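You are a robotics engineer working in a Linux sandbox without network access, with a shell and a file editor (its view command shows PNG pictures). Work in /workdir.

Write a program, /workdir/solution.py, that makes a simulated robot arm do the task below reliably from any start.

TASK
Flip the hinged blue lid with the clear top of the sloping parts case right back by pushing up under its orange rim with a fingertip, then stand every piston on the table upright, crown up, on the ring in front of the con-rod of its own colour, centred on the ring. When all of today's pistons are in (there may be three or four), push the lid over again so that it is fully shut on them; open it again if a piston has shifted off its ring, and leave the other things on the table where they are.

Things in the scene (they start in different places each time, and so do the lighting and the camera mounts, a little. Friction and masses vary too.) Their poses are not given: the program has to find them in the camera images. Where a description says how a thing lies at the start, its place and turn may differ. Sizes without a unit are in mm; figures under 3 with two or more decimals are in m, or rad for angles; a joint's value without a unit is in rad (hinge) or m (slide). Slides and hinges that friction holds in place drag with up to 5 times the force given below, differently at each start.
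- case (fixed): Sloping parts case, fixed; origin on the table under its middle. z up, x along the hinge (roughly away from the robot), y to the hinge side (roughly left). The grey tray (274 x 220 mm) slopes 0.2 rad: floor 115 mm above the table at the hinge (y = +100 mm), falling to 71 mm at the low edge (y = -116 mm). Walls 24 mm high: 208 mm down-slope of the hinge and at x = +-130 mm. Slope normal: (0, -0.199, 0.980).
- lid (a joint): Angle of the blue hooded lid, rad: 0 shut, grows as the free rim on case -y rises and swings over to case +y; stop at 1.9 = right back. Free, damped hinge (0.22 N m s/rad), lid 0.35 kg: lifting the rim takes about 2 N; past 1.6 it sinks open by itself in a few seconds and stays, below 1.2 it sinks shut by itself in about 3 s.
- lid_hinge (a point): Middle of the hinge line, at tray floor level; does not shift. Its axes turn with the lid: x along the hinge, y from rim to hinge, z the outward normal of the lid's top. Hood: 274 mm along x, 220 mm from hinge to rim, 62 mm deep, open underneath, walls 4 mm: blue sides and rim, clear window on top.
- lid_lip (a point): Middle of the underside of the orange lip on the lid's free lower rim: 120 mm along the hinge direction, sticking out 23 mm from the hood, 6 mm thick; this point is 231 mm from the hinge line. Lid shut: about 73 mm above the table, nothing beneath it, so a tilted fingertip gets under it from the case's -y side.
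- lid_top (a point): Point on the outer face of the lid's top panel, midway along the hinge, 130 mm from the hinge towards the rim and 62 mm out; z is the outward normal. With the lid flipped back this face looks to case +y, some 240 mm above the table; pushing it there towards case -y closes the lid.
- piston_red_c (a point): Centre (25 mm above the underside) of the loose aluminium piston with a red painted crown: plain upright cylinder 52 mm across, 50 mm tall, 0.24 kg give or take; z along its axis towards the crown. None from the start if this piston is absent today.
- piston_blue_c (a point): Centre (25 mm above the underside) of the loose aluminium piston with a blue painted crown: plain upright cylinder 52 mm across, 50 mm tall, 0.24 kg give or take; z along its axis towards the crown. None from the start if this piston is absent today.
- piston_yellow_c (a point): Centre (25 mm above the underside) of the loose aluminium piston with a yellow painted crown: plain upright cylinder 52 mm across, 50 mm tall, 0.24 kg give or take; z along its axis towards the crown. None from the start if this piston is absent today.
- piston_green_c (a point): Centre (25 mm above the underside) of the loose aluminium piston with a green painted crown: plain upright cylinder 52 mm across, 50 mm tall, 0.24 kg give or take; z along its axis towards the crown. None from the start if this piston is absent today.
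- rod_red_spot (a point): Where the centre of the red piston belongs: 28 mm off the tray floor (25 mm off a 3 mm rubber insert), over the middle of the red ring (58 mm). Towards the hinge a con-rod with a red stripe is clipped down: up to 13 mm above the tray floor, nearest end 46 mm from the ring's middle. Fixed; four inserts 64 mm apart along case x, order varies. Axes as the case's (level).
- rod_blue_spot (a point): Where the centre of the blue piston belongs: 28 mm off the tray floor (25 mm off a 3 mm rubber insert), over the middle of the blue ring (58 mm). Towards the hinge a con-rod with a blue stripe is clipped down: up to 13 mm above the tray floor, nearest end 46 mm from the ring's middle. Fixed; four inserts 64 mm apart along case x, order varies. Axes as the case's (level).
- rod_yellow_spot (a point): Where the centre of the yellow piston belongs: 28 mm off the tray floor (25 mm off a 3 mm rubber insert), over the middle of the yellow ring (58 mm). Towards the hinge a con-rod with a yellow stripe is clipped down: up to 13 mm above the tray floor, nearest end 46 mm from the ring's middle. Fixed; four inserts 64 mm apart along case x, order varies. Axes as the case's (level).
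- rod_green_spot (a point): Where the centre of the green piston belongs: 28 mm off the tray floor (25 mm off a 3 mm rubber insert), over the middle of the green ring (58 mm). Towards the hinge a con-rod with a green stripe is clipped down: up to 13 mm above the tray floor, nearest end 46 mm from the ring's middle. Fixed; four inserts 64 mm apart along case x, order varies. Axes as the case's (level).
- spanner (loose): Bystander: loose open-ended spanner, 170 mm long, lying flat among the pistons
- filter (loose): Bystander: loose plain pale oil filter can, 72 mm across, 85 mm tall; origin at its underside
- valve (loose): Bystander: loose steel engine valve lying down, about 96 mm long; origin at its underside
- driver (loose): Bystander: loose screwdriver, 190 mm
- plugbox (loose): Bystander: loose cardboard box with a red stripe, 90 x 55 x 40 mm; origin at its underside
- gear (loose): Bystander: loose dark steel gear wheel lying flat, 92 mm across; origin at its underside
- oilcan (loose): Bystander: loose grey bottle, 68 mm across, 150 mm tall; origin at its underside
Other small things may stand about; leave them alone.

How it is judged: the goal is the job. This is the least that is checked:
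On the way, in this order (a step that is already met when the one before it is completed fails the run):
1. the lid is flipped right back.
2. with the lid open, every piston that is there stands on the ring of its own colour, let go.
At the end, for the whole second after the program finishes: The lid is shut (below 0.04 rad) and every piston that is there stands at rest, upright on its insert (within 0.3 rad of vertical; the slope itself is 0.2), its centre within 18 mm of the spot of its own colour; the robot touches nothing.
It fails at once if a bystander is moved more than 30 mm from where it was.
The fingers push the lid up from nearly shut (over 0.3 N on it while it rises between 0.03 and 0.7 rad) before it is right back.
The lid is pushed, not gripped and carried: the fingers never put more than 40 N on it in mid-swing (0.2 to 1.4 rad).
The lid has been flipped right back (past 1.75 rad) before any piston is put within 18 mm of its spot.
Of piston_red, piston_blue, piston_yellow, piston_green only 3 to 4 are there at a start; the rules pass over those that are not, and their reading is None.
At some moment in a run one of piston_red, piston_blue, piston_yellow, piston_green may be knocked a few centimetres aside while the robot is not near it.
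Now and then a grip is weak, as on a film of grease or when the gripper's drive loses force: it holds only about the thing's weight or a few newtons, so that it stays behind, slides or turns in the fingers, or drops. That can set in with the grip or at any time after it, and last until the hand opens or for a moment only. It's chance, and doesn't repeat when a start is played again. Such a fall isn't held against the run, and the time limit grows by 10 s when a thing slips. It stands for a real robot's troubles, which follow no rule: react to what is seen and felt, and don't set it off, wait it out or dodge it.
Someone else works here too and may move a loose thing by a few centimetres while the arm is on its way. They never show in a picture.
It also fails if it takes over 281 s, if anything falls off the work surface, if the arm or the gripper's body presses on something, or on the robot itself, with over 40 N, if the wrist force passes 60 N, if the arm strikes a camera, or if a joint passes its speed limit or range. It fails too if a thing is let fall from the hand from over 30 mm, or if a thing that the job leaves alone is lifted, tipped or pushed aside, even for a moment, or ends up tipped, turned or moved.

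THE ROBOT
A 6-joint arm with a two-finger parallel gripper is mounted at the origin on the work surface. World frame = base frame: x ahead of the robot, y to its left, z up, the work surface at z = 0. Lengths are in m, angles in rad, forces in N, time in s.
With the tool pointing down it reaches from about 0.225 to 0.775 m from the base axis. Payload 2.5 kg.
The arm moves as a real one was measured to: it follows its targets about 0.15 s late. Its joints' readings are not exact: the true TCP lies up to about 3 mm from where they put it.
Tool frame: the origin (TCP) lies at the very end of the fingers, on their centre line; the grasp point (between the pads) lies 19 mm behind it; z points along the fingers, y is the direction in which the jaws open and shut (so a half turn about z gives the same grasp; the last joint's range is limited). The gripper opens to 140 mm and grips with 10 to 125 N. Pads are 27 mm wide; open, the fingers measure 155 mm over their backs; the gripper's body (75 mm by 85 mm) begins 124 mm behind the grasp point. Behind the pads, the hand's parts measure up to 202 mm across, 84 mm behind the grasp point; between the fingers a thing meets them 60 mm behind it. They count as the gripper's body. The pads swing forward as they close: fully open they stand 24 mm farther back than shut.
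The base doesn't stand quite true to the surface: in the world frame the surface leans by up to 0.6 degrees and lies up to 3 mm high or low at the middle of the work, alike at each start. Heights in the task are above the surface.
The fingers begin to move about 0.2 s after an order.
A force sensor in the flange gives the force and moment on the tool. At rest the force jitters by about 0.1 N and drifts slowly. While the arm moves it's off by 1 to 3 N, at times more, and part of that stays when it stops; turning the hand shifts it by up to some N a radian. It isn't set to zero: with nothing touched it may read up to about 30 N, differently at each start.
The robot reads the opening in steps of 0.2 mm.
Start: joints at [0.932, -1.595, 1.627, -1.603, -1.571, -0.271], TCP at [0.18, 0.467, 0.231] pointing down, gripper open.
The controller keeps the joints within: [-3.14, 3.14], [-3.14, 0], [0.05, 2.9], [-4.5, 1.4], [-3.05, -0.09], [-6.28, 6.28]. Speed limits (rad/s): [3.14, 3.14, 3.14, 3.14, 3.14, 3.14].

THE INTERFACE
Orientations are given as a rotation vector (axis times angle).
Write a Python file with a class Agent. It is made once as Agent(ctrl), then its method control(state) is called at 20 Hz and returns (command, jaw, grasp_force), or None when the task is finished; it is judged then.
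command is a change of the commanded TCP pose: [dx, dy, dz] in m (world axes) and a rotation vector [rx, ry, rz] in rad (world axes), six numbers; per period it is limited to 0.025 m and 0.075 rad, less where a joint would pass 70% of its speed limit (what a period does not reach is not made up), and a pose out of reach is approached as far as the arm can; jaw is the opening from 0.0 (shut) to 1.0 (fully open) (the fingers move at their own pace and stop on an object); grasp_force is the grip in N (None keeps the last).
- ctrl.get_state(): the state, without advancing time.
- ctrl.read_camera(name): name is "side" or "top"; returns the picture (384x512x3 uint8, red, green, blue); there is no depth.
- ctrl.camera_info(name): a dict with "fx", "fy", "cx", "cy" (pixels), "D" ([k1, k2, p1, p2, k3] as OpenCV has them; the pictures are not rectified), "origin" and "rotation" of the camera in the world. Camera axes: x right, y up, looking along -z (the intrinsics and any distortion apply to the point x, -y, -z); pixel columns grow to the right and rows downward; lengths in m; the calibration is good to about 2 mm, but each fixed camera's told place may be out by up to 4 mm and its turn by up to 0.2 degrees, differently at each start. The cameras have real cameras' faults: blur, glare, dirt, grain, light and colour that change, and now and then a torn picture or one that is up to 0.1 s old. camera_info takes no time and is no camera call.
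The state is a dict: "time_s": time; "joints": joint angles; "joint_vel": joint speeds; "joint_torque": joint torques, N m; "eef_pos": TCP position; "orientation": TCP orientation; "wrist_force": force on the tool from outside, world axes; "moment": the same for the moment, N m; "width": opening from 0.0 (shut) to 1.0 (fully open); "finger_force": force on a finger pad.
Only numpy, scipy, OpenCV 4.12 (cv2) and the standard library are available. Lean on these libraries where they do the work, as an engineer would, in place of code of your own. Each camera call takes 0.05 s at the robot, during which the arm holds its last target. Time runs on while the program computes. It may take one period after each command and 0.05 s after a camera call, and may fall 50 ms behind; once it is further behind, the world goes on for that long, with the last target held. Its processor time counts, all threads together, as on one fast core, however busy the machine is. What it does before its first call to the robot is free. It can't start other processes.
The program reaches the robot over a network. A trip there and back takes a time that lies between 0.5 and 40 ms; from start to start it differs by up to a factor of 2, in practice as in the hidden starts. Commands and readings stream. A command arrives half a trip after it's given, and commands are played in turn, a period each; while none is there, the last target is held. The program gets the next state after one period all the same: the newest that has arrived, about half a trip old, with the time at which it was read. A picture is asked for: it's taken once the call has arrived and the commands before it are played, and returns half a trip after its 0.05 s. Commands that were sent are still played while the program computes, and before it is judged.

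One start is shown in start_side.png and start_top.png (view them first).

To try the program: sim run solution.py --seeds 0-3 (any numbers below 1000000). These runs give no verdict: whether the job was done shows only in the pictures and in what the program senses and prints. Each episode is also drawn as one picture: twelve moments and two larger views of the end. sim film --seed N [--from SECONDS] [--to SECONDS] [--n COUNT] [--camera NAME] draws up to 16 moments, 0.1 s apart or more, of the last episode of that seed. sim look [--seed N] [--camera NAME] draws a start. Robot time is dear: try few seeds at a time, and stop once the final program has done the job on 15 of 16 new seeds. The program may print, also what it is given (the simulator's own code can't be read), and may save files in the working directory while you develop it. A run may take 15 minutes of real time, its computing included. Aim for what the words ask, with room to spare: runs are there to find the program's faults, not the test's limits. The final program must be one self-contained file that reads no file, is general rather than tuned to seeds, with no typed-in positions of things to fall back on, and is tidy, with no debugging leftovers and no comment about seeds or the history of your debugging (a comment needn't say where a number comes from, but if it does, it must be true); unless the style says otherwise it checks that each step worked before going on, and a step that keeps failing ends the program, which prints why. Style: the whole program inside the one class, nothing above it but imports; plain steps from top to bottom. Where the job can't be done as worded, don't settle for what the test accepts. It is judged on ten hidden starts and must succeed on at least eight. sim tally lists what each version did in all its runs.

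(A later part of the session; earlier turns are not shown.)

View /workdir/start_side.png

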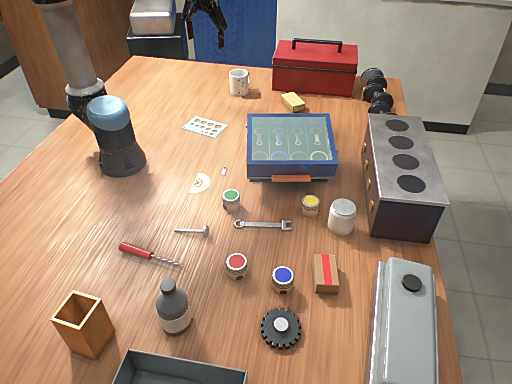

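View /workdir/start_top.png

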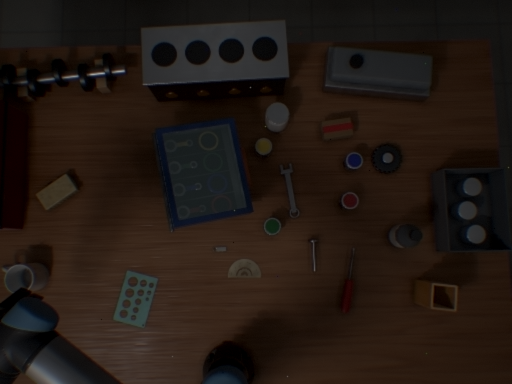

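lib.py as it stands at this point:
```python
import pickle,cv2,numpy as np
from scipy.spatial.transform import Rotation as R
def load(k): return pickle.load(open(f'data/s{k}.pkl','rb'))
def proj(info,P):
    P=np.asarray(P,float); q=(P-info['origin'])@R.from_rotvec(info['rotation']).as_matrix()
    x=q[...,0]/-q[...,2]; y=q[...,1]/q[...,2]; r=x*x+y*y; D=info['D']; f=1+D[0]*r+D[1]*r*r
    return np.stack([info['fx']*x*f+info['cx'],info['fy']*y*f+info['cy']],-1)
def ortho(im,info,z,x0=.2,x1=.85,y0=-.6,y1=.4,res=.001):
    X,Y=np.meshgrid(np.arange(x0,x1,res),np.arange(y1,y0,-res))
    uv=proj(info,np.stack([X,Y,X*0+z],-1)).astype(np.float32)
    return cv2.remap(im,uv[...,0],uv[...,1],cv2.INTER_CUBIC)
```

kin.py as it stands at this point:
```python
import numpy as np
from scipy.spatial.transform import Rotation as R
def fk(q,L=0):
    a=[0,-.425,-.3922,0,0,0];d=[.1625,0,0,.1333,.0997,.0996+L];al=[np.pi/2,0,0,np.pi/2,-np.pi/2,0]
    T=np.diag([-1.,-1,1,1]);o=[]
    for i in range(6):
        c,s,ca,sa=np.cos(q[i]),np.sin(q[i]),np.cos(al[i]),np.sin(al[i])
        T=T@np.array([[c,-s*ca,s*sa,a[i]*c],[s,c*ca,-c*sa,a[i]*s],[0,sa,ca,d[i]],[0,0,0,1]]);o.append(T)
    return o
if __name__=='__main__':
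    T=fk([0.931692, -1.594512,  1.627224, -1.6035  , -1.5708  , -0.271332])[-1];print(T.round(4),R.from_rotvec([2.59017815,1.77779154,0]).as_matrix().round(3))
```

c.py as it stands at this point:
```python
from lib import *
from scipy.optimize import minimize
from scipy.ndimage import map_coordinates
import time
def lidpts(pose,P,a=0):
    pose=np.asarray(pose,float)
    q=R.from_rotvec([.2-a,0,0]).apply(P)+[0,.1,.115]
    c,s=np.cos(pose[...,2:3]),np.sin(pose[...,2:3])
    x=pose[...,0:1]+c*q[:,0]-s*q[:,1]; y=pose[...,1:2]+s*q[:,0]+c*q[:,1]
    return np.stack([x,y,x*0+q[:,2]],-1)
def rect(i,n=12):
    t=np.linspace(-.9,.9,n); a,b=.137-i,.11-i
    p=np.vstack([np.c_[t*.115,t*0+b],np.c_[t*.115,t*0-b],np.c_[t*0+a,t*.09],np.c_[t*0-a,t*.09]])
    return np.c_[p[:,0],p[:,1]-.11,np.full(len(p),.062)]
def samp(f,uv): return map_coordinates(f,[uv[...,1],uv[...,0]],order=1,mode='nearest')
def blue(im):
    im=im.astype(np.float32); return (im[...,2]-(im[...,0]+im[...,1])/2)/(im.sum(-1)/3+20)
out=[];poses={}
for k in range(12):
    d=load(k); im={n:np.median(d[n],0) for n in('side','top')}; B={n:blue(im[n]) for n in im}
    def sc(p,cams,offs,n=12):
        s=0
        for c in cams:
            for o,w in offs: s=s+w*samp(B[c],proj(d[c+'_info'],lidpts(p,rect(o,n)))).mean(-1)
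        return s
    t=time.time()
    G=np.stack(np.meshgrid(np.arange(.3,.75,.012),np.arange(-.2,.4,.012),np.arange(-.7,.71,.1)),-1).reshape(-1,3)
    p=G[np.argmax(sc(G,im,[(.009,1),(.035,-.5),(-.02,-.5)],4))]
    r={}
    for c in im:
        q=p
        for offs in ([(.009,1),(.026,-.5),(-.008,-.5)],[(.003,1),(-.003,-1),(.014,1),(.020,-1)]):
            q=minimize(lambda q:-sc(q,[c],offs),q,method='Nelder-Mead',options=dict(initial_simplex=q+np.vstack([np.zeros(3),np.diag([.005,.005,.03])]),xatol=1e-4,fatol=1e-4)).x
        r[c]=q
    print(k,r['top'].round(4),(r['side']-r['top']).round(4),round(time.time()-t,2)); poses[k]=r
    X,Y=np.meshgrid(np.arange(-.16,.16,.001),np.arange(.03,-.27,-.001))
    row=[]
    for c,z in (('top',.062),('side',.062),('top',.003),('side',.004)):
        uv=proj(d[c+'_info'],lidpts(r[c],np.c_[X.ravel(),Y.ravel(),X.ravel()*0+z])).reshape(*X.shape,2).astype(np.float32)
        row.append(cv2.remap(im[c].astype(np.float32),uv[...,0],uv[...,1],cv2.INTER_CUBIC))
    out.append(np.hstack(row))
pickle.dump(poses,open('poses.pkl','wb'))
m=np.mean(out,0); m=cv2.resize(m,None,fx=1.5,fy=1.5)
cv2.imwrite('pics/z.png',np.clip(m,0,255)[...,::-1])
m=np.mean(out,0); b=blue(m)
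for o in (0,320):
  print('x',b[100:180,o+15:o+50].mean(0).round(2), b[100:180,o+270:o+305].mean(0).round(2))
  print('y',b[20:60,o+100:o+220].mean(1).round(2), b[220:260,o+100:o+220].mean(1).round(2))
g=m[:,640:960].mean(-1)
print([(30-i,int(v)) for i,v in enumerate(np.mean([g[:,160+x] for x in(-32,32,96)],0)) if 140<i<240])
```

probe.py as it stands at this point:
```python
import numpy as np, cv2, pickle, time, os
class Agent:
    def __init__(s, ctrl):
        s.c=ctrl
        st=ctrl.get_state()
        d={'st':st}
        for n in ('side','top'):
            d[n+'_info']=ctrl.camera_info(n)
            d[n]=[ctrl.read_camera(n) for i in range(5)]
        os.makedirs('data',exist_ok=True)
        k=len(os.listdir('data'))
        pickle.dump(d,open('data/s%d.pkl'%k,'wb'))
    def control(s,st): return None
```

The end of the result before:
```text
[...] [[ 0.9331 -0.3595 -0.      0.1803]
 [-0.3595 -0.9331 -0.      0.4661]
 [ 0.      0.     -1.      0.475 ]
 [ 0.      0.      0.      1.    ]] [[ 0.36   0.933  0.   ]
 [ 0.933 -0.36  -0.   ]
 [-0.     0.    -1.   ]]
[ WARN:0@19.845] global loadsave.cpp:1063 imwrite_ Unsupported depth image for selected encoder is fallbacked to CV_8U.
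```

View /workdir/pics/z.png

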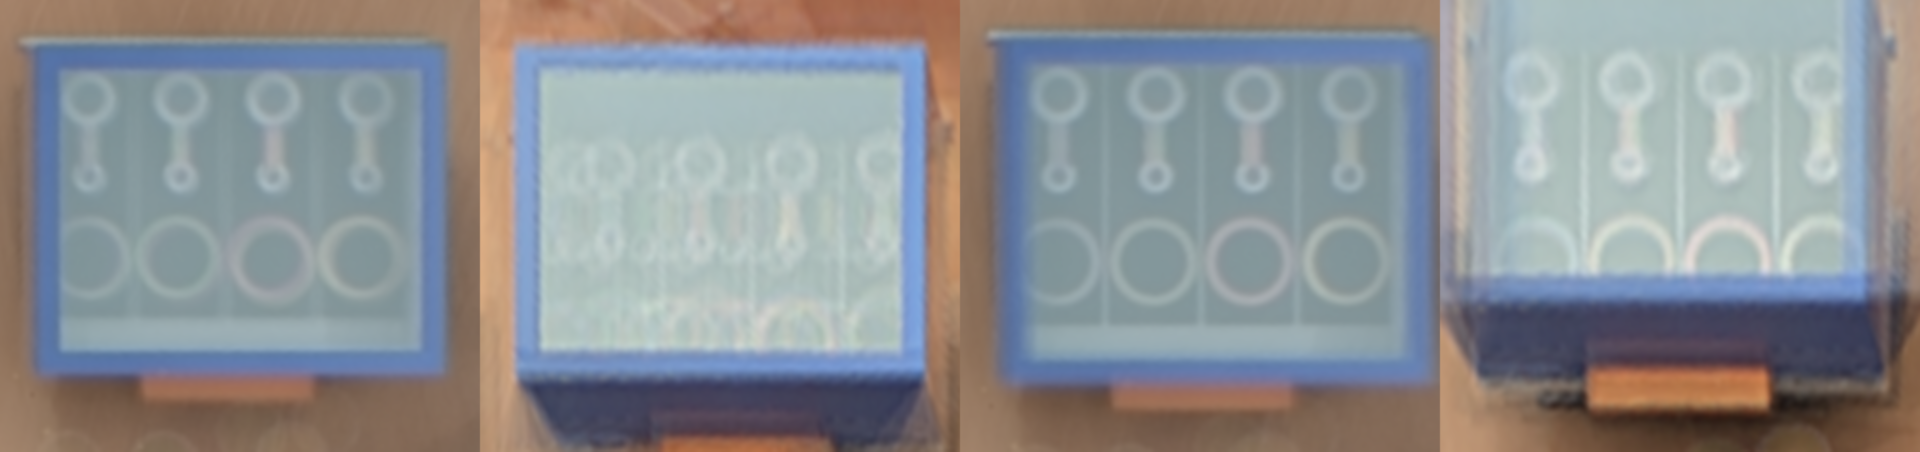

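```bash
cd /workdir; cat > p.py <<'E'
from lib import *
import time,sys
def paints(im):
    im=im.astype(np.float32); r,g,b=im[...,0],im[...,1],im[...,2]
    n=cv2.GaussianBlur(im.mean(-1),(0,0),6)+15
    return {k:np.maximum(v,0)/n for k,v in dict(red=r-np.maximum(g,b)-abs(g-b)*.7,yellow=np.minimum(r,g)-b-abs(r-g)*.7,green=g-np.maximum(r,b),blue=b-np.maximum(r,g)).items()}
def samp(f,uv):
    s=uv.shape[:-1]; uv=uv.reshape(-1,2)
    from scipy.ndimage import map_coordinates
    return map_coordinates(f,[uv[:,1],uv[:,0]],order=1).reshape(s)
A=np.linspace(0,2*np.pi,16,endpoint=False); C=np.c_[np.cos(A),np.sin(A),0*A]
def score(f,info,P):
    v=[samp(f,proj(info,P[:,None]+C*r)) for r in (.005,.014,.0235,.028)]
    d=np.minimum(v[0],v[1])-np.minimum(v[2],v[3])
    return np.sort(d,-1)[:,:6].mean(-1)
G=np.stack(np.meshgrid(np.arange(.15,.85,.003),np.arange(-.7,.5,.003),[.05]),-1).reshape(-1,3)
for k in range(12):
    d=load(k); print('seed',k); t=time.time()
    F={n:paints(np.median(d[n],0)) for n in('top','side')}
    for col in ('red','yellow','green','blue'):
        s=''
        for n in F:
            f=F[n][col]; i=d[n+'_info']
            P=G[samp(f,proj(i,G))>.03]; sc=score(f,i,P)
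            for j in range(2):
                b=sc.argmax(); s+=f' {n} {P[b,0]:.3f} {P[b,1]:6.3f} [{sc[b]:.2f}]'; sc[np.linalg.norm(P-P[b],axis=1)<.04]=-1
            s+=' |'
        print(f'  {col:6}',s)
print(time.time()-t)
E
python3 p.py
```

```text
seed 0
  red     top 0.645 -0.073 [0.44] top 0.237 -0.328 [0.20] | side 0.642 -0.073 [0.67] side 0.513  0.059 [0.17] |
  yellow  top 0.438 -0.316 [0.33] top 0.831 -0.028 [0.02] | side 0.225 -0.589 [0.03] side 0.294 -0.127 [0.03] |
  green   top 0.477 -0.040 [0.13] top 0.492  0.113 [0.00] | side 0.471 -0.040 [0.30] side 0.405  0.272 [0.01] |
  blue    top 0.585 -0.355 [0.52] top 0.402  0.245 [0.08] | side 0.582 -0.361 [0.44] side 0.633  0.497 [0.14] |
seed 1
  red     top 0.495 -0.106 [0.39] top 0.171 -0.343 [0.22] | side 0.501 -0.118 [0.70] side 0.645  0.020 [0.23] |
  yellow  top 0.420 -0.304 [0.38] top 0.849  0.383 [0.08] | side 0.426 -0.319 [0.42] side 0.294  0.266 [0.02] |
  green   top 0.621 -0.040 [0.26] top 0.804 -0.610 [0.00] | side 0.624 -0.046 [0.64] side 0.705  0.164 [0.00] |
  blue    top 0.645 -0.268 [0.63] top 0.747  0.239 [0.09] | side 0.651 -0.283 [0.76] side 0.720  0.404 [0.11] |
seed 2
  red     top 0.516 -0.109 [0.74] top 0.216 -0.313 [0.23] | side 0.513 -0.109 [0.35] side 0.477  0.050 [0.17] |
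  yellow  top 0.546 -0.253 [0.44] top 0.834  0.062 [0.05] | side 0.543 -0.256 [0.26] side 0.168 -0.562 [0.02] |
  green   top 0.471 -0.370 [0.37] top 0.678  0.146 [0.02] | side 0.468 -0.370 [0.33] side 0.270  0.161 [0.00] |
  blue    top 0.597 -0.499 [0.05] top 0.732  0.197 [0.05] | side 0.423  0.443 [0.08] side 0.429  0.140 [0.08] |
seed 3
  red     top 0.486 -0.433 [0.49] top 0.303 -0.367 [0.24] | side 0.489 -0.436 [0.84] side 0.570  0.146 [0.28] |
  yellow  top 0.594 -0.109 [0.38] top 0.282 -0.022 [0.02] | side 0.597 -0.112 [0.62] side 0.303 -0.133 [0.03] |
  green   top 0.531 -0.313 [0.32] top 0.528  0.281 [0.00] | side 0.534 -0.319 [0.39] side 0.174  0.191 [0.05] |
  blue    top 0.402 -0.157 [0.59] top 0.504  0.098 [0.11] | side 0.402 -0.157 [0.77] side 0.483  0.200 [0.10] |
seed 4
  red     top 0.654  0.002 [0.52] top 0.279 -0.334 [0.19] | side 0.654  0.002 [1.16] side 0.612  0.128 [0.32] |
  yellow  top 0.468 -0.325 [0.37] top 0.849  0.374 [0.06] | side 0.471 -0.331 [0.58] side 0.297 -0.130 [0.05] |
  green   top 0.450 -0.088 [0.31] top 0.666  0.173 [0.01] | side 0.450 -0.088 [0.53] side 0.168  0.194 [0.09] |
  blue    top 0.540 -0.283 [0.48] top 0.375 -0.694 [0.07] | side 0.543 -0.286 [0.71] side 0.750  0.497 [0.09] |
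seed 5
  red     top 0.573 -0.073 [0.43] top 0.213 -0.310 [0.18] | side 0.615  0.056 [0.21] side 0.558  0.068 [0.06] |
  yellow  top 0.822  0.065 [0.02] top 0.849  0.374 [0.02] | side 0.681  0.470 [0.05] side 0.588  0.482 [0.05] |
  green   top 0.495 -0.451 [0.23] top 0.492  0.107 [0.00] | side 0.498 -0.457 [0.04] side 0.417 -0.631 [0.00] |
  blue    top 0.420 -0.148 [0.68] top 0.567 -0.496 [0.10] | side 0.576  0.122 [0.05] side 0.681  0.074 [0.04] |
seed 6
  red     top 0.480 -0.361 [0.45] top 0.204 -0.307 [0.20] | side 0.483 -0.361 [0.73] side 0.495  0.068 [0.16] |
  yellow  top 0.576 -0.037 [0.41] top 0.234 -0.562 [0.03] | side 0.582 -0.031 [0.83] side 0.558  0.476 [0.04] |
  green   top 0.555 -0.325 [0.26] top 0.150  0.248 [0.01] | side 0.555 -0.322 [0.46] side 0.471  0.215 [0.00] |
  blue    top 0.483 -0.109 [0.68] top 0.381 -0.697 [0.07] | side 0.486 -0.106 [0.81] side 0.672  0.116 [0.11] |
seed 7
  red     top 0.507 -0.022 [0.51] top 0.240 -0.385 [0.29] | side 0.504 -0.019 [0.59] side 0.249 -0.415 [0.12] |
  yellow  top 0.582 -0.322 [0.43] top 0.285 -0.019 [0.02] | side 0.582 -0.322 [0.30] side 0.573  0.125 [0.20] |
  green   top 0.621 -0.034 [0.26] top 0.555  0.260 [0.01] | side 0.621 -0.031 [0.43] side 0.492  0.227 [0.02] |
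  blue    top 0.465 -0.367 [0.64] top 0.450  0.296 [0.08] | side 0.465 -0.370 [0.46] side 0.405  0.485 [0.06] |
seed 8
  red     top 0.573 -0.355 [0.56] top 0.690 -0.298 [0.18] | side 0.573 -0.361 [0.65] side 0.240 -0.331 [0.06] |
  yellow  top 0.621 -0.019 [0.38] top 0.828 -0.130 [0.04] | side 0.621 -0.022 [0.64] side 0.570  0.044 [0.06] |
  green   top 0.486 -0.388 [0.34] top 0.159  0.248 [0.00] | side 0.486 -0.394 [0.44] side 0.534  0.194 [0.00] |
  blue    top 0.489 -0.076 [0.69] top 0.771  0.215 [0.08] | side 0.489 -0.079 [0.62] side 0.744  0.383 [0.08] |
seed 9
  red     top 0.501 -0.028 [0.28] top 0.249 -0.292 [0.17] | side 0.492 -0.028 [0.19] side 0.594  0.140 [0.14] |
  yellow  top 0.558 -0.328 [0.15] top 0.237 -0.562 [0.09] | side 0.552 -0.328 [0.21] side 0.297 -0.067 [0.02] |
  green   top 0.462 -0.316 [0.21] top 0.714  0.359 [0.00] | side 0.276  0.173 [0.01] side 0.447 -0.322 [0.00] |
  blue    top 0.621 -0.121 [0.32] top 0.465  0.362 [0.03] | side 0.615 -0.121 [0.40] side 0.678  0.224 [0.09] |
seed 10
  red     top 0.375 -0.292 [0.38] top 0.195 -0.322 [0.16] | side 0.372 -0.289 [0.34] side 0.654  0.209 [0.17] |
  yellow  top 0.546 -0.364 [0.34] top 0.201 -0.556 [0.03] | side 0.546 -0.361 [0.40] side 0.708 -0.403 [0.03] |
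  green   top 0.621  0.005 [0.28] top 0.690  0.242 [0.00] | side 0.621  0.014 [0.32] side 0.696  0.356 [0.01] |
  blue    top 0.462 -0.103 [0.62] top 0.681  0.431 [0.07] | side 0.459 -0.097 [0.39] side 0.726  0.335 [0.11] |
seed 11
  red     top 0.435 -0.343 [0.32] top 0.276 -0.307 [0.09] | side 0.441 -0.343 [0.67] side 0.288 -0.334 [0.06] |
  yellow  top 0.519 -0.139 [0.08] top 0.846  0.374 [0.05] | side 0.525 -0.139 [0.37] side 0.459  0.026 [0.05] |
  green   top 0.438 -0.061 [0.22] top 0.435  0.176 [0.01] | side 0.441 -0.058 [0.43] side 0.609  0.143 [0.00] |
  blue    top 0.420  0.242 [0.05] top 0.378 -0.697 [0.03] | side 0.378  0.422 [0.07] side 0.663  0.362 [0.07] |
2.963268280029297
```

```bash
cd /workdir; cat > ik.py <<'E'
from kin import *
from scipy.optimize import least_squares
import itertools
def tcp(q):
    T=fk(q,.2438)[-1]; return T[:3,3],R.from_matrix(T[:3,:3])*R.from_rotvec([0,0,np.pi/2])
q0=np.array([0.931692, -1.594512,  1.627224, -1.6035  , -1.5708  , -0.271332])
print(tcp(q0)[1].as_matrix().round(2))
def down(j): return R.from_rotvec([0,0,j+np.pi/2])*R.from_rotvec([np.pi,0,0])
print(down(-.367).as_matrix().round(2))
fix=tcp(q0)[1].inv()*down(-.3675)
def ik(p,r):
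    s=least_squares(lambda q:np.r_[tcp(q)[0]-p,((tcp(q)[1]*fix).inv()*r).as_rotvec()*.3],q0+[np.arctan2(p[1],p[0])-1.2,0,0,0,0,0]); return s.x,s.cost
W={'lip':([0,-.13,.045],R.from_rotvec([.8,0,0])*down(0)),'lipend':([.045,.085,.34],R.from_rotvec([.8,0,0])*down(0)),
'over0':([-.09,0,.39],R.from_rotvec([0,-.7,0])*down(0)),'over1':([-.09,.22,.39],R.from_rotvec([0,-.7,0])*down(0)),'push':([-.09,.22,.28],R.from_rotvec([0,-.7,0])*down(0)),
'place':([.096,-.06,.2],R.from_rotvec([.2,0,0])*down(-np.pi/2))}
for n,(p,r) in W.items():
    Q=[]
    for x,y,w in itertools.product((.5,.61),(.09,.28),(-.35,.5)):
        Y=R.from_rotvec([0,0,w]); q,c=ik(Y.apply(p)+[x,y,0],Y*r); Q.append(np.r_[q,c*1e6])
    print(n,np.min(Q,0).round(2),np.max(Q,0).round(2))
print(ik(np.array([.24,-.05,.25]),down(-np.pi/2)))
E
python3 ik.py
```

```text
[[-0.36 -0.93 -0.  ]
 [-0.93  0.36 -0.  ]
 [ 0.   -0.   -1.  ]]
[[ 0.36  0.93  0.  ]
 [ 0.93 -0.36 -0.  ]
 [ 0.    0.   -1.  ]]
lip [-0.91 -1.61  0.74 -2.3  -1.19 -2.74  0.  ] [-0.23 -0.6   2.41 -1.01 -0.77 -1.68  0.  ]
lipend [-0.43 -1.61  0.52 -1.97 -1.03 -2.51  0.  ] [ 0.04 -0.88  1.68 -0.6  -0.77 -1.13  0.  ]
over0 [-0.86 -2.26  1.51 -2.13 -2.19 -2.87  0.  ] [ 0.77 -1.57  1.96 -1.37 -0.89 -0.56  0.  ]
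over1 [ 0.   -2.42  0.76 -2.24 -2.23 -1.96  0.  ] [ 0.92 -1.01  2.03 -1.63 -1.26 -0.38  0.  ]
push [ 0.   -2.51  1.1  -2.53 -2.23 -1.96  0.  ] [ 0.92 -1.05  2.33 -1.91 -1.26 -0.38  0.  ]
place [-0.36 -1.47  0.65 -1.78 -1.41 -0.68  0.  ] [ 0.12 -0.82  1.59 -1.31 -1.37  0.35  0.  ]
(array([-0.78027275, -2.26533704,  1.996023  , -1.30147681, -1.57080359,
       -0.78000042]), np.float64(1.5683091999717598e-28))
```

```bash
cd /workdir; cat > solution.py <<'E'
import cv2
import numpy as np
from scipy.ndimage import map_coordinates
from scipy.optimize import linear_sum_assignment, minimize
from scipy.spatial.transform import Rotation


class Agent:
    """Opens the parts case, stands each piston on its own ring and shuts the case.

    Frames: "case" is level, with its origin on the table. "lid" has its origin on the
    hinge, y from rim to hinge and z out of the top. "tray" is the frame of the shut lid.
    """

    PERIOD = 0.05
    CAMERAS = ("top", "side")
    COLOURS = ("red", "yellow", "green", "blue")

    SLOPE = 0.2
    HINGE = np.array([0.0, 0.100, 0.115])
    HOOD = np.array([0.137, 0.220, 0.062])      # half length, hinge to rim, depth
    FRAME = 0.017                               # width of the blue frame round the window
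    RINGS = np.array([[x, -0.144, 0.003] for x in (-0.096, -0.032, 0.032, 0.096)])
    RIGHT_BACK = 1.9

    DIAMETER = 0.052
    HEIGHT = 0.050

    STROKE = 0.140
    PAD = np.array([0.0135, 0.0075])            # half section of the shut fingertips
    GRIP_FORCE = 60.0
    GRIP_HEIGHT = 0.012                         # TCP above the underside of a held piston
    CLEAR = 0.21                                # TCP height that clears all but the open lid
    PARK = np.array([0.25, -0.02, 0.24])        # hides nothing of the work from the cameras

    class Fault(Exception):
        """A step that cannot be completed."""

    def __init__(self, ctrl):
        self.ctrl = ctrl
        self.state = ctrl.get_state()
        self.cameras = {name: dict(ctrl.camera_info(name)) for name in self.CAMERAS}
        self.pos, self.rot = self.measured()    # the commanded pose
        self.opening = self.STROKE
        self.images, self.paints = {}, {}
        self.case = None                        # x, y, z, yaw
        self.rings = {}                         # colour -> middle of its ring, tray frame
        self.today = set()                      # colours of the pistons seen so far
        self.job = self.run()

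    def control(self, state):
        self.state = state
        try:
            return next(self.job, None)
        except self.Fault as fault:
            print(f"Stopped at {state['time_s']:.0f} s: {fault}")
            return None

    # ------------------------------------------------------------------ the job

    def run(self):
        yield from self.find_case()
        for _ in range(3):
            yield from self.open_lid()
            self.read_rings()
            yield from self.load_pistons()
            yield from self.shut_lid()
            if self.all_on_rings():
                print(f"Done: lid shut on {', '.join(sorted(self.today))}.")
                return
            print("A piston is off its ring: opening the lid again.")
        raise self.Fault("the pistons do not stay on their rings")

    def find_case(self):
        """Find the case by sight, then by touch, and make the cameras agree with the arm."""
        self.look()
        rough = self.search_case()
        top, side = (self.fit_case(name, rough) for name in self.CAMERAS)
        if np.linalg.norm(top[:2] - side[:2]) > 0.035 or abs(top[3] - side[3]) > 0.06:
            raise self.Fault("the cameras do not agree on where the case is")
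        self.case = 0.7 * top + 0.3 * side
        self.pistons = self.find_pistons()

        self.opening = 0.0
        half, length, depth = self.HOOD
        row, edge = self.RINGS[0, 1], depth - 0.012
        for point, inward in (([-0.09, row, depth], [0, 0, -1]),
                              ([-half - self.PAD[0], row, edge], [1, 0, 0]),
                              ([0, -length - self.PAD[1], edge], [0, 1, 0])):
            yield from self.feel_lid(np.array(point), np.array(inward))

        middle = self.from_tray([0, -length / 2, depth])
        for name, camera in self.cameras.items():
            shift = self.case[:3] - self.fit_case(name, self.case)[:3]
            sight = self.unit(middle - camera["origin"])
            camera["origin"] = camera["origin"] + shift - sight * (shift @ sight)

    def feel_lid(self, point, inward):
        """Touch the shut lid where the TCP should stop at `point`; correct the case's place."""
        outside = point - 0.016 * inward
        above = self.from_tray([*outside[:2], self.HOOD[2] + 0.03])
        direction = self.lid_axes().apply(inward)
        yield from self.move(above, self.tray_hand())
        if (yield from self.move(self.from_tray(outside), speed=0.05, stop_force=12)):
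            raise self.Fault("the lid is not where it was seen")
        touch = yield from self.feel(direction, 0.032)
        if touch is None:
            raise self.Fault("no lid is felt where it was seen")
        self.case[:3] += direction * ((touch - self.from_tray(point)) @ direction)
        yield from self.move(touch - 0.012 * direction, settle=False)
        yield from self.move(above, settle=False)

    def open_lid(self):
        """Slide a tilted fingertip under the lip and lead it round the hinge."""
        hand = self.case_axes() * Rotation.from_rotvec([0.8, 0, 0]) * self.hand_down(0)
        finger = hand.apply([0, 0, 1])
        upper_edge = self.PAD[0] * np.cross(self.case_axes().apply([1, 0, 0]), finger)
        for _ in range(3):
            x = self.free_part_of_lip()
            arc = [self.from_lid([x, -0.230, 0.004], angle) - upper_edge
                   for angle in np.linspace(-0.11, 1.72, 40)]
            self.opening = 0.0
            yield from self.travel(arc[0] - 0.06 * finger, hand)
            blocked = yield from self.move(arc[0], speed=0.04, stop_force=10)
            if not blocked:
                blocked = yield from self.follow(arc, hand, speed=0.07, stop_force=22)
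            yield from self.move(self.pos - 0.06 * finger, settle=False)
            yield from self.park()
            if (yield from self.lid_comes_to(self.RIGHT_BACK, 0.12)):
                return
            print("The lid is not right back: trying again.")
        raise self.Fault("the lid does not open")

    def load_pistons(self):
        """Look, move one piston that is not on its ring, and so on until none is left."""
        tries = dict.fromkeys(self.COLOURS, 0)
        while True:
            yield from self.survey()
            todo = [c for c in self.pistons if self.off_ring(c) > 0.007]
            if not todo:
                return
            colour = min(todo, key=lambda c: (not self.over_tray(self.pistons[c]), tries[c],
                                              abs(self.rings[c][0])))
            tries[colour] += 1
            if tries[colour] > 5:
                raise self.Fault(f"the {colour} piston cannot be put on its ring")
            if (yield from self.pick(colour)):
                yield from self.place(colour)
            yield from self.park()
            self.look()

    def survey(self):
        """Find all of today's pistons, looking again while one is missing."""
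        for _ in range(6):
            self.pistons = self.find_pistons()
            self.today |= set(self.pistons)
            if len(self.pistons) >= max(3, len(self.today)):
                return
            yield from self.wait(1.0)
            self.look()
        raise self.Fault(f"a piston is missing; in sight are {sorted(self.pistons)}")

    def pick(self, colour):
        crown = self.pistons[colour]
        if self.over_tray(crown):
            hand, up = self.tray_hand(), self.lid_axes().apply([0, 0, 1])
        else:
            hand, up = self.hand_down(self.free_jaw_direction(colour)), np.array([0, 0, 1.0])
        grip = crown - (self.HEIGHT - self.GRIP_HEIGHT) * up
        self.opening = self.DIAMETER + 0.022
        yield from self.travel(grip + 0.15 * up, hand)
        if not self.still_there(colour):
            print(f"The {colour} piston has been moved: looking again.")
            return False
        yield from self.move(grip + 0.055 * up)
        blocked = yield from self.move(grip, speed=0.04, stop_force=8)
        if not blocked:
            yield from self.set_jaws(0.0)
        if not self.holding():
            print(f"Missed the {colour} piston.")
            yield from self.let_go(up)
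            return False
        return True

    def place(self, colour):
        up = self.lid_axes().apply([0, 0, 1])
        seat = self.from_tray(self.rings[colour]) + self.GRIP_HEIGHT * up
        above = seat + 0.085 * up
        height = max(above[2], self.pos[2] + 0.08)
        for pos, hand in (([*self.pos[:2], height], self.rot), (above, self.tray_hand())):
            yield from self.move(pos, hand, speed=0.15, carrying=True)
            if not self.holding():
                print(f"The {colour} piston slipped out of the fingers.")
                return
        touch = yield from self.move(seat + 0.03 * up, speed=0.06, stop_force=8)
        if not touch:
            yield from self.feel(-up, 0.04)
        yield from self.let_go(up)

    def let_go(self, up):
        yield from self.set_jaws(self.DIAMETER + 0.018)
        yield from self.move(self.pos + 0.07 * up, speed=0.1, settle=False)

    def shut_lid(self):
        """Reach over the open lid and push its top until it sinks shut by itself."""
        hand = self.case_axes() * Rotation.from_rotvec([0, -0.7, 0]) * self.hand_down(0)
        x = -0.085
        for _ in range(3):
            arc = [self.from_lid([x, -0.180, self.HOOD[2]], angle)
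                   + self.case_axes().apply([0, self.PAD[0], 0])
                   for angle in np.linspace(self.RIGHT_BACK + 0.14, 0.9, 25)]
            self.opening = 0.0
            yield from self.move(self.from_case([x, -0.04, 0.395]), hand, settle=False)
            yield from self.move([*arc[0][:2], self.pos[2]], settle=False)
            if not (yield from self.move(arc[0], speed=0.1, stop_force=15)):
                yield from self.follow(arc, hand, speed=0.08, stop_force=22)
            yield from self.move([*self.pos[:2], self.case[2] + 0.395], settle=False)
            yield from self.move(self.from_case([x, -0.04, 0.395]), settle=False)
            yield from self.park()
            if (yield from self.lid_comes_to(0.0, 0.025)):
                return
            if self.lid_angle() < 1.2:
                print("The lid rests on something.")
                return
            print("The lid is still open: trying again.")
        raise self.Fault("the lid does not shut")

    def lid_comes_to(self, angle, tolerance):
        for _ in range(6):
            self.look()
            if abs(self.lid_angle() - angle) < tolerance:
                return True
            yield from self.wait(0.5)
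        return False

    def all_on_rings(self):
        self.pistons = self.find_pistons()
        return self.lid_angle() < 0.025 and all(
            c in self.pistons and self.off_ring(c) < 0.010 for c in self.today | set(self.pistons))

    # ------------------------------------------------------------------ motion

    def measured(self):
        return np.array(self.state["eef_pos"]), Rotation.from_rotvec(self.state["orientation"])

    def step(self, pos, rot):
        command = np.r_[pos - self.pos, (rot * self.rot.inv()).as_rotvec()]
        self.pos, self.rot = np.array(pos), rot
        yield command, self.opening / self.STROKE, self.GRIP_FORCE

    def wait(self, seconds):
        for _ in range(round(seconds / self.PERIOD)):
            yield from self.step(self.pos, self.rot)

    def settle(self):
        """Let the arm catch up, and make up for what the controller did not reach."""
        yield from self.wait(0.4)
        pos, rot = self.measured()
        if np.linalg.norm(pos - self.pos) > 0.003:
            goal = self.pos, self.rot
            self.pos, self.rot = pos, rot
            yield from self.follow([goal[0]], goal[1], speed=0.1)
            yield from self.wait(0.4)

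    def follow(self, points, rot, speed, stop_force=None, carrying=False):
        """Run smoothly through `points`. True if a force, or losing the load, stopped it."""
        path = np.vstack([self.pos, points])
        along = np.r_[0, np.cumsum(np.linalg.norm(np.diff(path, axis=0), axis=1))]
        start, turn = self.rot, (rot * self.rot.inv()).as_rotvec()
        count = int((max(along[-1] / speed, np.linalg.norm(turn) / 0.8) + 0.4) / self.PERIOD)
        pace = np.minimum(np.minimum(np.arange(count), np.arange(count)[::-1]) + 1, 8)
        rest = np.array(self.state["wrist_force"])
        for share in np.cumsum(pace) / pace.sum():
            pos = np.array([np.interp(share * along[-1], along, axis) for axis in path.T])
            yield from self.step(pos, Rotation.from_rotvec(share * turn) * start)
            if stop_force and np.linalg.norm(self.state["wrist_force"] - rest) > stop_force:
                yield from self.step(self.measured()[0], self.rot)
                return True
            if carrying and not self.holding():
                return True
        return False

    def move(self, pos, rot=None, speed=0.25, settle=True, **guards):
        stopped = yield from self.follow([pos], self.rot if rot is None else rot, speed, **guards)
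        if settle and not stopped:
            yield from self.settle()
        return stopped

    def travel(self, pos, rot):
        """Go up to a clear height, across, and down."""
        if self.pos[2] < self.CLEAR - 0.01:
            yield from self.move([*self.pos[:2], self.CLEAR], settle=False)
        if pos[2] < self.CLEAR - 0.06:
            yield from self.move([*pos[:2], self.CLEAR], rot, settle=False)
        yield from self.move(pos, rot)

    def park(self):
        yield from self.travel(self.PARK, self.hand_down(self.case[3] - np.pi / 2))

    def feel(self, direction, reach):
        """Creep until something pushes back. Gives the TCP at the touch, or None."""
        rest = np.array(self.state["wrist_force"])
        stride = 0.008 * self.PERIOD
        for _ in range(int(reach / stride)):
            yield from self.step(self.pos + stride * direction, self.rot)
            if (rest - self.state["wrist_force"]) @ direction > 5.0:
                touch = self.measured()[0]
                yield from self.step(touch, self.rot)
                return touch
        return None

    def set_jaws(self, opening):
        self.opening = opening
        yield from self.wait(0.4)
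        for _ in range(20):
            before = self.state["width"]
            yield from self.wait(0.15)
            if abs(self.state["width"] - before) < 0.003:
                return

    def holding(self):
        return abs(self.state["width"] * self.STROKE - self.DIAMETER) < 0.006

    # ------------------------------------------------------------------ geometry

    @staticmethod
    def unit(vector):
        return vector / np.linalg.norm(vector)

    @staticmethod
    def grid(*axes):
        return np.stack(np.meshgrid(*axes), -1).reshape(-1, len(axes))

    @staticmethod
    def circle(count):
        angle = np.linspace(0, 2 * np.pi, count, endpoint=False)
        return np.c_[np.cos(angle), np.sin(angle), np.zeros(count)]

    @staticmethod
    def hand_down(jaw_direction):
        return Rotation.from_euler("xz", [np.pi, jaw_direction + np.pi / 2])

    def tray_hand(self):
        """Square to the tray, jaws along the slope: the only way they fit between pistons."""
        return self.lid_axes() * self.hand_down(-np.pi / 2)

    def case_axes(self):
        return Rotation.from_rotvec([0, 0, self.case[3]])

    def lid_axes(self):
        return self.case_axes() * Rotation.from_rotvec([self.SLOPE, 0, 0])

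    def from_case(self, points, case=None):
        """Case frame to world. `case` may be a stack of poses, each in a row of its own."""
        x, y, z = np.moveaxis(np.asarray(points, float), -1, 0)
        x0, y0, z0, yaw = np.moveaxis(self.case if case is None else case, -1, 0)
        cos, sin = np.cos(yaw), np.sin(yaw)
        return np.stack([x0 + cos * x - sin * y, y0 + sin * x + cos * y, z0 + z], -1)

    def from_lid(self, points, angle, case=None):
        turn = Rotation.from_rotvec([self.SLOPE - angle, 0, 0]).as_matrix()
        return self.from_case(np.asarray(points) @ turn.T + self.HINGE, case)

    def from_tray(self, points):
        return self.from_lid(points, 0.0)

    def to_case(self, points):
        return (points - self.case[:3]) @ self.case_axes().as_matrix()

    def to_tray(self, points):
        return (points - self.from_case(self.HINGE)) @ self.lid_axes().as_matrix()

    def over_tray(self, crown):
        return self.to_case(crown)[2] > 2 * self.HEIGHT

    def off_ring(self, colour):
        return np.linalg.norm((self.to_tray(self.pistons[colour]) - self.rings[colour])[:2])

    def free_part_of_lip(self):
        """The place along the lip that is farthest from the pistons in front of it."""
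        places = np.linspace(-0.048, 0.048, 25)
        room = np.full(len(places), 0.06)
        for crown in self.pistons.values():
            x, y, _ = self.to_case(crown)
            if not self.over_tray(crown):
                room = np.minimum(room, np.hypot(places - x, min(y + 0.165, 0)))
        return places[np.argmax(room - 0.01 * abs(places))]

    # ------------------------------------------------------------------ vision

    def look(self, names=CAMERAS, frames=3):
        """Take the median of a few pictures and work out how strong each paint is in it."""
        for name in names:
            image = np.median([self.ctrl.read_camera(name) for _ in range(frames)], axis=0)
            image = self.images[name] = image.astype(np.float32)
            r, g, b = cv2.split(image)
            light = cv2.blur((r + g + b) / 3, (21, 21)) + 15
            paints = {"red": r - np.maximum(g, b) - 0.7 * abs(g - b),
                      "yellow": np.minimum(r, g) - b - 0.7 * abs(r - g),
                      "green": g - np.maximum(r, b),
                      "blue": b - np.maximum(r, g)}
            self.paints[name] = {c: np.maximum(p, 0) / light for c, p in paints.items()}
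            self.paints[name]["lid"] = (b - (r + g) / 2) / ((r + g + b) / 3 + 20)

    def sample(self, name, picture, points):
        """The values of a camera's one-channel picture where world points appear in it."""
        camera = self.cameras[name]
        axes = Rotation.from_rotvec(camera["rotation"]).as_matrix()
        x, y, z = np.moveaxis((points - camera["origin"]) @ axes, -1, 0)
        x, y = -x / z, y / z
        r2 = x * x + y * y
        k1, k2, _, _, k3 = camera["D"]
        scale = 1 + r2 * (k1 + r2 * (k2 + r2 * k3))
        pixels = [camera["fy"] * y * scale + camera["cy"], camera["fx"] * x * scale + camera["cx"]]
        return map_coordinates(picture, pixels, order=1)

    def paint(self, name, colour, points):
        return self.sample(name, self.paints[name][colour], points)

    def frame_outline(self, inset, count):
        """Points round the lid's top, `inset` from its edge, in the lid frame."""
        half, length, depth = self.HOOD
        spread = np.linspace(-0.75, 0.75, count)
        points = np.vstack([self.grid(spread * half, [inset - length / 2, length / 2 - inset]),
                            self.grid([inset - half, half - inset], spread * length / 2)])
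        return np.c_[points - [0, length / 2], np.full(len(points), depth)]

    def frame_match(self, name, case, angle, margin, count=12):
        """How much bluer the lid's frame is than what lies `margin` outside and inside it."""
        within = min(margin, self.FRAME / 2)
        bands = ((within, 1), (-margin, -1), (self.FRAME - within, 1), (self.FRAME + margin, -1))
        return sum(sign * self.paint(name, "lid", self.from_lid(
            self.frame_outline(inset, count), angle, case)).mean(-1) for inset, sign in bands)

    def search_case(self):
        poses = self.grid(np.arange(0.3, 0.78, 0.015), np.arange(-0.3, 0.5, 0.015), [0.0],
                          np.arange(-0.8, 0.81, 0.1))
        match = sum(self.frame_match(name, poses[:, None], 0.0, 0.018, 3) for name in self.CAMERAS)
        return poses[np.argmax(match)]

    def fit_case(self, name, case):
        """Refine x, y and yaw of the shut case in one camera."""
        free = np.diag([0.005, 0.005, 0, 0.03])[[0, 1, 3]]
        for margin in (0.010, 0.003):
            fit = minimize(lambda v: -self.frame_match(name, case + v @ free, 0.0, margin),
                           np.zeros(3), method="Nelder-Mead",
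                           options={"initial_simplex": np.eye(4, 3), "xatol": 0.03, "fatol": 1})
            case = case + fit.x @ free
        return case

    def lid_angle(self):
        half, length, depth = self.HOOD
        rim = self.grid(np.linspace(-0.12, 0.12, 9), [-length], [0.025, 0.035, 0.045])
        blue = np.vstack([rim, self.frame_outline(self.FRAME / 2, 6)])
        angles = np.arange(0, 2.0, 0.04)
        match = [sum(self.paint(name, "lid", self.from_lid(blue, a)).mean()
                     for name in self.CAMERAS) for a in angles]
        angle = angles[np.argmax(match)]
        if angle > 0.3:
            return angle
        angles = np.arange(-0.03, 0.35, 0.005)
        return angles[np.argmax([self.frame_match("side", None, a, 0.004) for a in angles])]

    def read_rings(self):
        """Give each colour the ring whose paint and con-rod stripe match it best."""
        if self.rings:
            return
        stripe = self.grid([0.0], np.linspace(0.075, 0.092, 8), [0.008])
        marks = self.from_tray(self.RINGS[:, None] + np.vstack([0.026 * self.circle(24), stripe]))
        match = np.array([sum(self.paint(name, colour, marks).mean(-1) for name in self.CAMERAS)
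                          for colour in self.COLOURS])
        for row, column in zip(*linear_sum_assignment(match, maximize=True)):
            self.rings[self.COLOURS[row]] = self.RINGS[column]

    def crown_match(self, name, colour, centres, axes):
        """Strength of a painted disc in a bare rim at each centre; nought unless it is round."""
        spokes = axes.apply(self.circle(16))
        middle, inner, rim, outer = (self.paint(name, colour, centres[:, None] + radius * spokes)
                                     for radius in (0.005, 0.015, 0.0235, 0.028))
        drop = np.sort(np.minimum(middle, inner) - np.minimum(rim, outer), axis=-1)
        weakest = drop[:, :3].mean(-1)
        return np.where(weakest > 0.35 * middle.mean(-1), weakest, 0.0)

    def centre_crown(self, name, colour, crown, axes):
        steps = np.arange(-0.007, 0.0071, 0.0007)
        centres = crown + axes.apply(self.grid(steps, steps, [0.0]))
        spokes = axes.apply(self.circle(24))
        inner, rim = (self.paint(name, colour, centres[:, None] + radius * spokes).mean(-1)
                      for radius in (0.016, 0.023))
        return centres[np.argmax(inner - rim)]

    def find_crown(self, colour, centres, axes):
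        """The best crown among `centres`, as its strength and its refined middle."""
        centres = centres[sum(self.paint(name, colour, centres) for name in self.CAMERAS) > 0.04]
        if not len(centres):
            return 0.0, None
        top, side = (self.crown_match(name, colour, centres, axes) for name in self.CAMERAS)
        best = np.argmax(top + side)
        weights = np.array([top[best], 0.15 * side[best]]) + 1e-9
        middles = [self.centre_crown(name, colour, centres[best], axes) for name in self.CAMERAS]
        return top[best] + side[best], np.average(middles, axis=0, weights=weights)

    def find_pistons(self):
        """The middle of the crown of each upright piston, on the table or in the tray."""
        table = self.grid(np.arange(0.2, 0.8, 0.003), np.arange(-0.65, 0.4, 0.003),
                          [self.case[2] + self.HEIGHT])
        x, y, _ = self.to_case(table).T
        table = table[(abs(x) > 0.15) | (y < -0.13)]
        tray = self.from_tray(self.grid(np.arange(-0.114, 0.115, 0.003),
                                        np.arange(-0.195, -0.02, 0.003), [0.003 + self.HEIGHT]))
        pistons = {}
        for colour in self.COLOURS:
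            strength, crown = max(self.find_crown(colour, table, Rotation.identity()),
                                  self.find_crown(colour, tray, self.lid_axes()),
                                  key=lambda found: found[0])
            if strength > 0.08:
                pistons[colour] = crown
        return pistons

    def still_there(self, colour):
        """Whether the side camera sees the piston under the hand as it did before."""
        steps = np.linspace(-0.026, 0.026, 18)
        patch = self.pistons[colour] + self.grid(steps, steps, [0.0])

        def view():
            return np.ravel([self.sample("side", c, patch) for c in cv2.split(self.images["side"])])

        before = view()
        self.look(["side"])
        return np.corrcoef(before, view())[0, 1] > 0.6

    def free_jaw_direction(self, colour):
        """The direction of the jaws in which the hand keeps best clear of the neighbours."""
        image = cv2.GaussianBlur(self.images["top"], (0, 0), 0.8)
        table = cv2.medianBlur(image.astype(np.uint8), 71).astype(np.float32)
        ratio = np.log((image + 10) / (table + 10))
        clutter = np.clip(5 * ratio.std(-1) + 0.5 * abs(ratio.mean(-1)), 0, 1)

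        foot = self.pistons[colour] - [0, 0, self.HEIGHT]
        across = np.linspace(-0.02, 0.02, 7)
        fingers = self.grid(np.linspace(0.038, 0.058, 5), across, [0.025])
        knuckles = self.grid(np.linspace(0.06, 0.09, 3), across, [0.08])
        parts = np.vstack([fingers, knuckles, -fingers * [1, 1, -1], -knuckles * [1, 1, -1]])
        others = [crown for c, crown in self.pistons.items() if c != colour]

        def cost(turn):
            points = foot + Rotation.from_rotvec([0, 0, self.case[3] + turn]).apply(parts)
            x, y, _ = self.to_case(points).T
            hits = (abs(x) < 0.145) & (abs(y) < 0.125)
            for crown in others:
                hits |= (np.linalg.norm((points - crown)[:, :2], axis=1) < 0.03) & (
                    points[:, 2] < crown[2])
            return (self.sample("top", clutter, points).mean() + 5 * hits.mean()
                    + 0.02 * abs(turn + np.pi / 2))

        return self.case[3] + min(np.linspace(-np.pi, 0, 25), key=cost)
E
cat > devtail.py <<'E'

import pickle, os, time as _t
class Agent(Base):
    def __init__(s, ctrl):
        s.L=dict(looks=[],trace=[]); os.makedirs('runs',exist_ok=True)
        s.fn='runs/r%d.pkl'%int(_t.time()*10)
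        super().__init__(ctrl); s.L['cams0']={k:dict(v) for k,v in s.cameras.items()}; s.ph=''; s.n=0; print(s.fn)
    def p(s,*a): print('%.1f'%s.state['time_s'],*a)
    def dump(s):
        s.L.update(cams=s.cameras,case=s.case,rings=s.rings); pickle.dump(s.L,open(s.fn,'wb'))
    def control(s,st):
        s.L['trace'].append(np.r_[st['time_s'],st['eef_pos'],s.pos,st['wrist_force'],st['width']*140,st['finger_force'],st['moment'],s.opening*1000])
        try: r=super().control(st)
        except BaseException: s.dump(); raise
        s.n+=1
        if r is None or s.n%200==0: s.dump()
        return r
    def look(s,*a,**k):
        super().look(*a,**k); s.L['looks'].append((s.state['time_s'],{n:i.astype(np.uint8) for n,i in s.images.items()}))
    def find_pistons(s,*a):
        r=super().find_pistons(*a)
        s.p('pistons',{c[0]:(('T',*((s.to_tray(v)-s.rings.get(c,0))[:2]*1000).round(1).tolist()) if s.over_tray(v) else v[:2].round(3).tolist()) for c,v in r.items()}); return r
    def feel_lid(s,*a):
        c=s.case.copy(); yield from super().feel_lid(*a); s.p('felt',(s.to_tray(s.from_tray([0,0,0])+s.case[:3]-c[:3])*1000).round(1),s.case.round(4))
    def lid_angle(s):
        r=super().lid_angle(); s.p('lid %.3f'%r); return r
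    def still_there(s,c):
        r=super().still_there(c); s.p('pick',c,r); return r
    def feel(s,d,reach,*a,**k):
        p=s.pos.copy(); r=yield from super().feel(d,reach,*a,**k)
        if s.rings: s.p('touch',None if r is None else (s.to_tray(r)*1000).round(1),'w %.1f'%(s.state['width']*140))
        return r
    def follow(s,*a,**k):
        r=yield from super().follow(*a,**k)
        if r: s.p('STOPPED',s.pos.round(3),k)
        return r
E
cat > mk.sh <<'E'
sed 's/^class Agent:/class Base:/' solution.py > dev.py; cat devtail.py >> dev.py
E
sh mk.sh; time sim run dev.py --seeds 1-1
```

```text
seed 1: ran (159.81 s, 6.73 s of it while the program computed)
  peaks (forces smoothed over 0.04 s; joint_speed as a share of its limit): {'wrist_N': 15.86, 'joint_speed': 0.35}; upsets: ['piston_yellow knocked at 58.0 s']
  printed:
    runs/r17992153102.pkl
    0.0 pistons {'r': [0.5, -0.115], 'y': [0.424, -0.318], 'g': [0.625, -0.048], 'b': [0.65, -0.28]}
    8.1 felt [-0.   0.  -0.2] [ 5.898e-01  1.216e-01 -2.000e-04  4.790e-02]
    14.1 felt [ 0.9  0.  -0. ] [ 5.907e-01  1.217e-01 -2.000e-04  4.790e-02]
    20.2 felt [-0.  -1.7 -0. ] [ 5.908e-01  1.200e-01 -5.000e-04  4.790e-02]
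    36.9 lid 1.880
    36.9 pistons {'r': [0.498, -0.11], 'y': [0.421, -0.312], 'g': [0.622, -0.042], 'b': [0.648, -0.273]}
    40.3 pick yellow True
    54.9 touch [ -32.2 -144.    17.5] w 49.7
    59.2 pistons {'r': [0.498, -0.11], 'y': ('T', -22.6, 29.5), 'g': [0.622, -0.042], 'b': [0.648, -0.274]}
    62.8 pick yellow True
    74.8 touch [ -32.2 -144.1   15.2] w 49.7
    79.0 pistons {'r': [0.498, -0.11], 'y': ('T', 0.7, -0.5), 'g': [0.622, -0.042], 'b': [0.648, -0.273]}
    83.1 pick blue True
    97.4 touch [  31.8 -144.1   17.2] w 49.4
    101.9 pistons {'r': [0.498, -0.11], 'y': ('T', 0.7, -0.5), 'g': [0.622, -0.042], 'b': ('T', 1.7, 0.3)}
    105.1 pick red True
    117.0 touch [ -95.9 -144.    29.5] w 48.5
    121.0 pistons {'r': ('T', 0.0, -0.1), 'y': ('T', 0.7, -0.5), 'g': [0.622, -0.042], 'b': ('T', 1.7, 0.2)}
    124.8 pick green True
    138.9 touch [  95.9 -144.1   15.9] w 49.7
    143.6 pistons {'r': ('T', -0.0, -0.1), 'y': ('T', 0.7, -0.5), 'g': ('T', 0.4, -0.9), 'b': ('T', 1.7, 0.2)}
    157.7 lid -0.005
    157.7 pistons {'r': ('T', -0.0, 2.3), 'y': ('T', 0.4, 0.7), 'g': ('T', 0.3, -0.7), 'b': ('T', 1.7, 0.1)}
    157.7 lid -0.005
    Done: lid shut on blue, green, red, yellow.
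seed 1 drawn, picture: /workdir/pics/film_13_1.png
1 run

real	6m55.578s
user	0m0.058s
sys	0m0.026s
```

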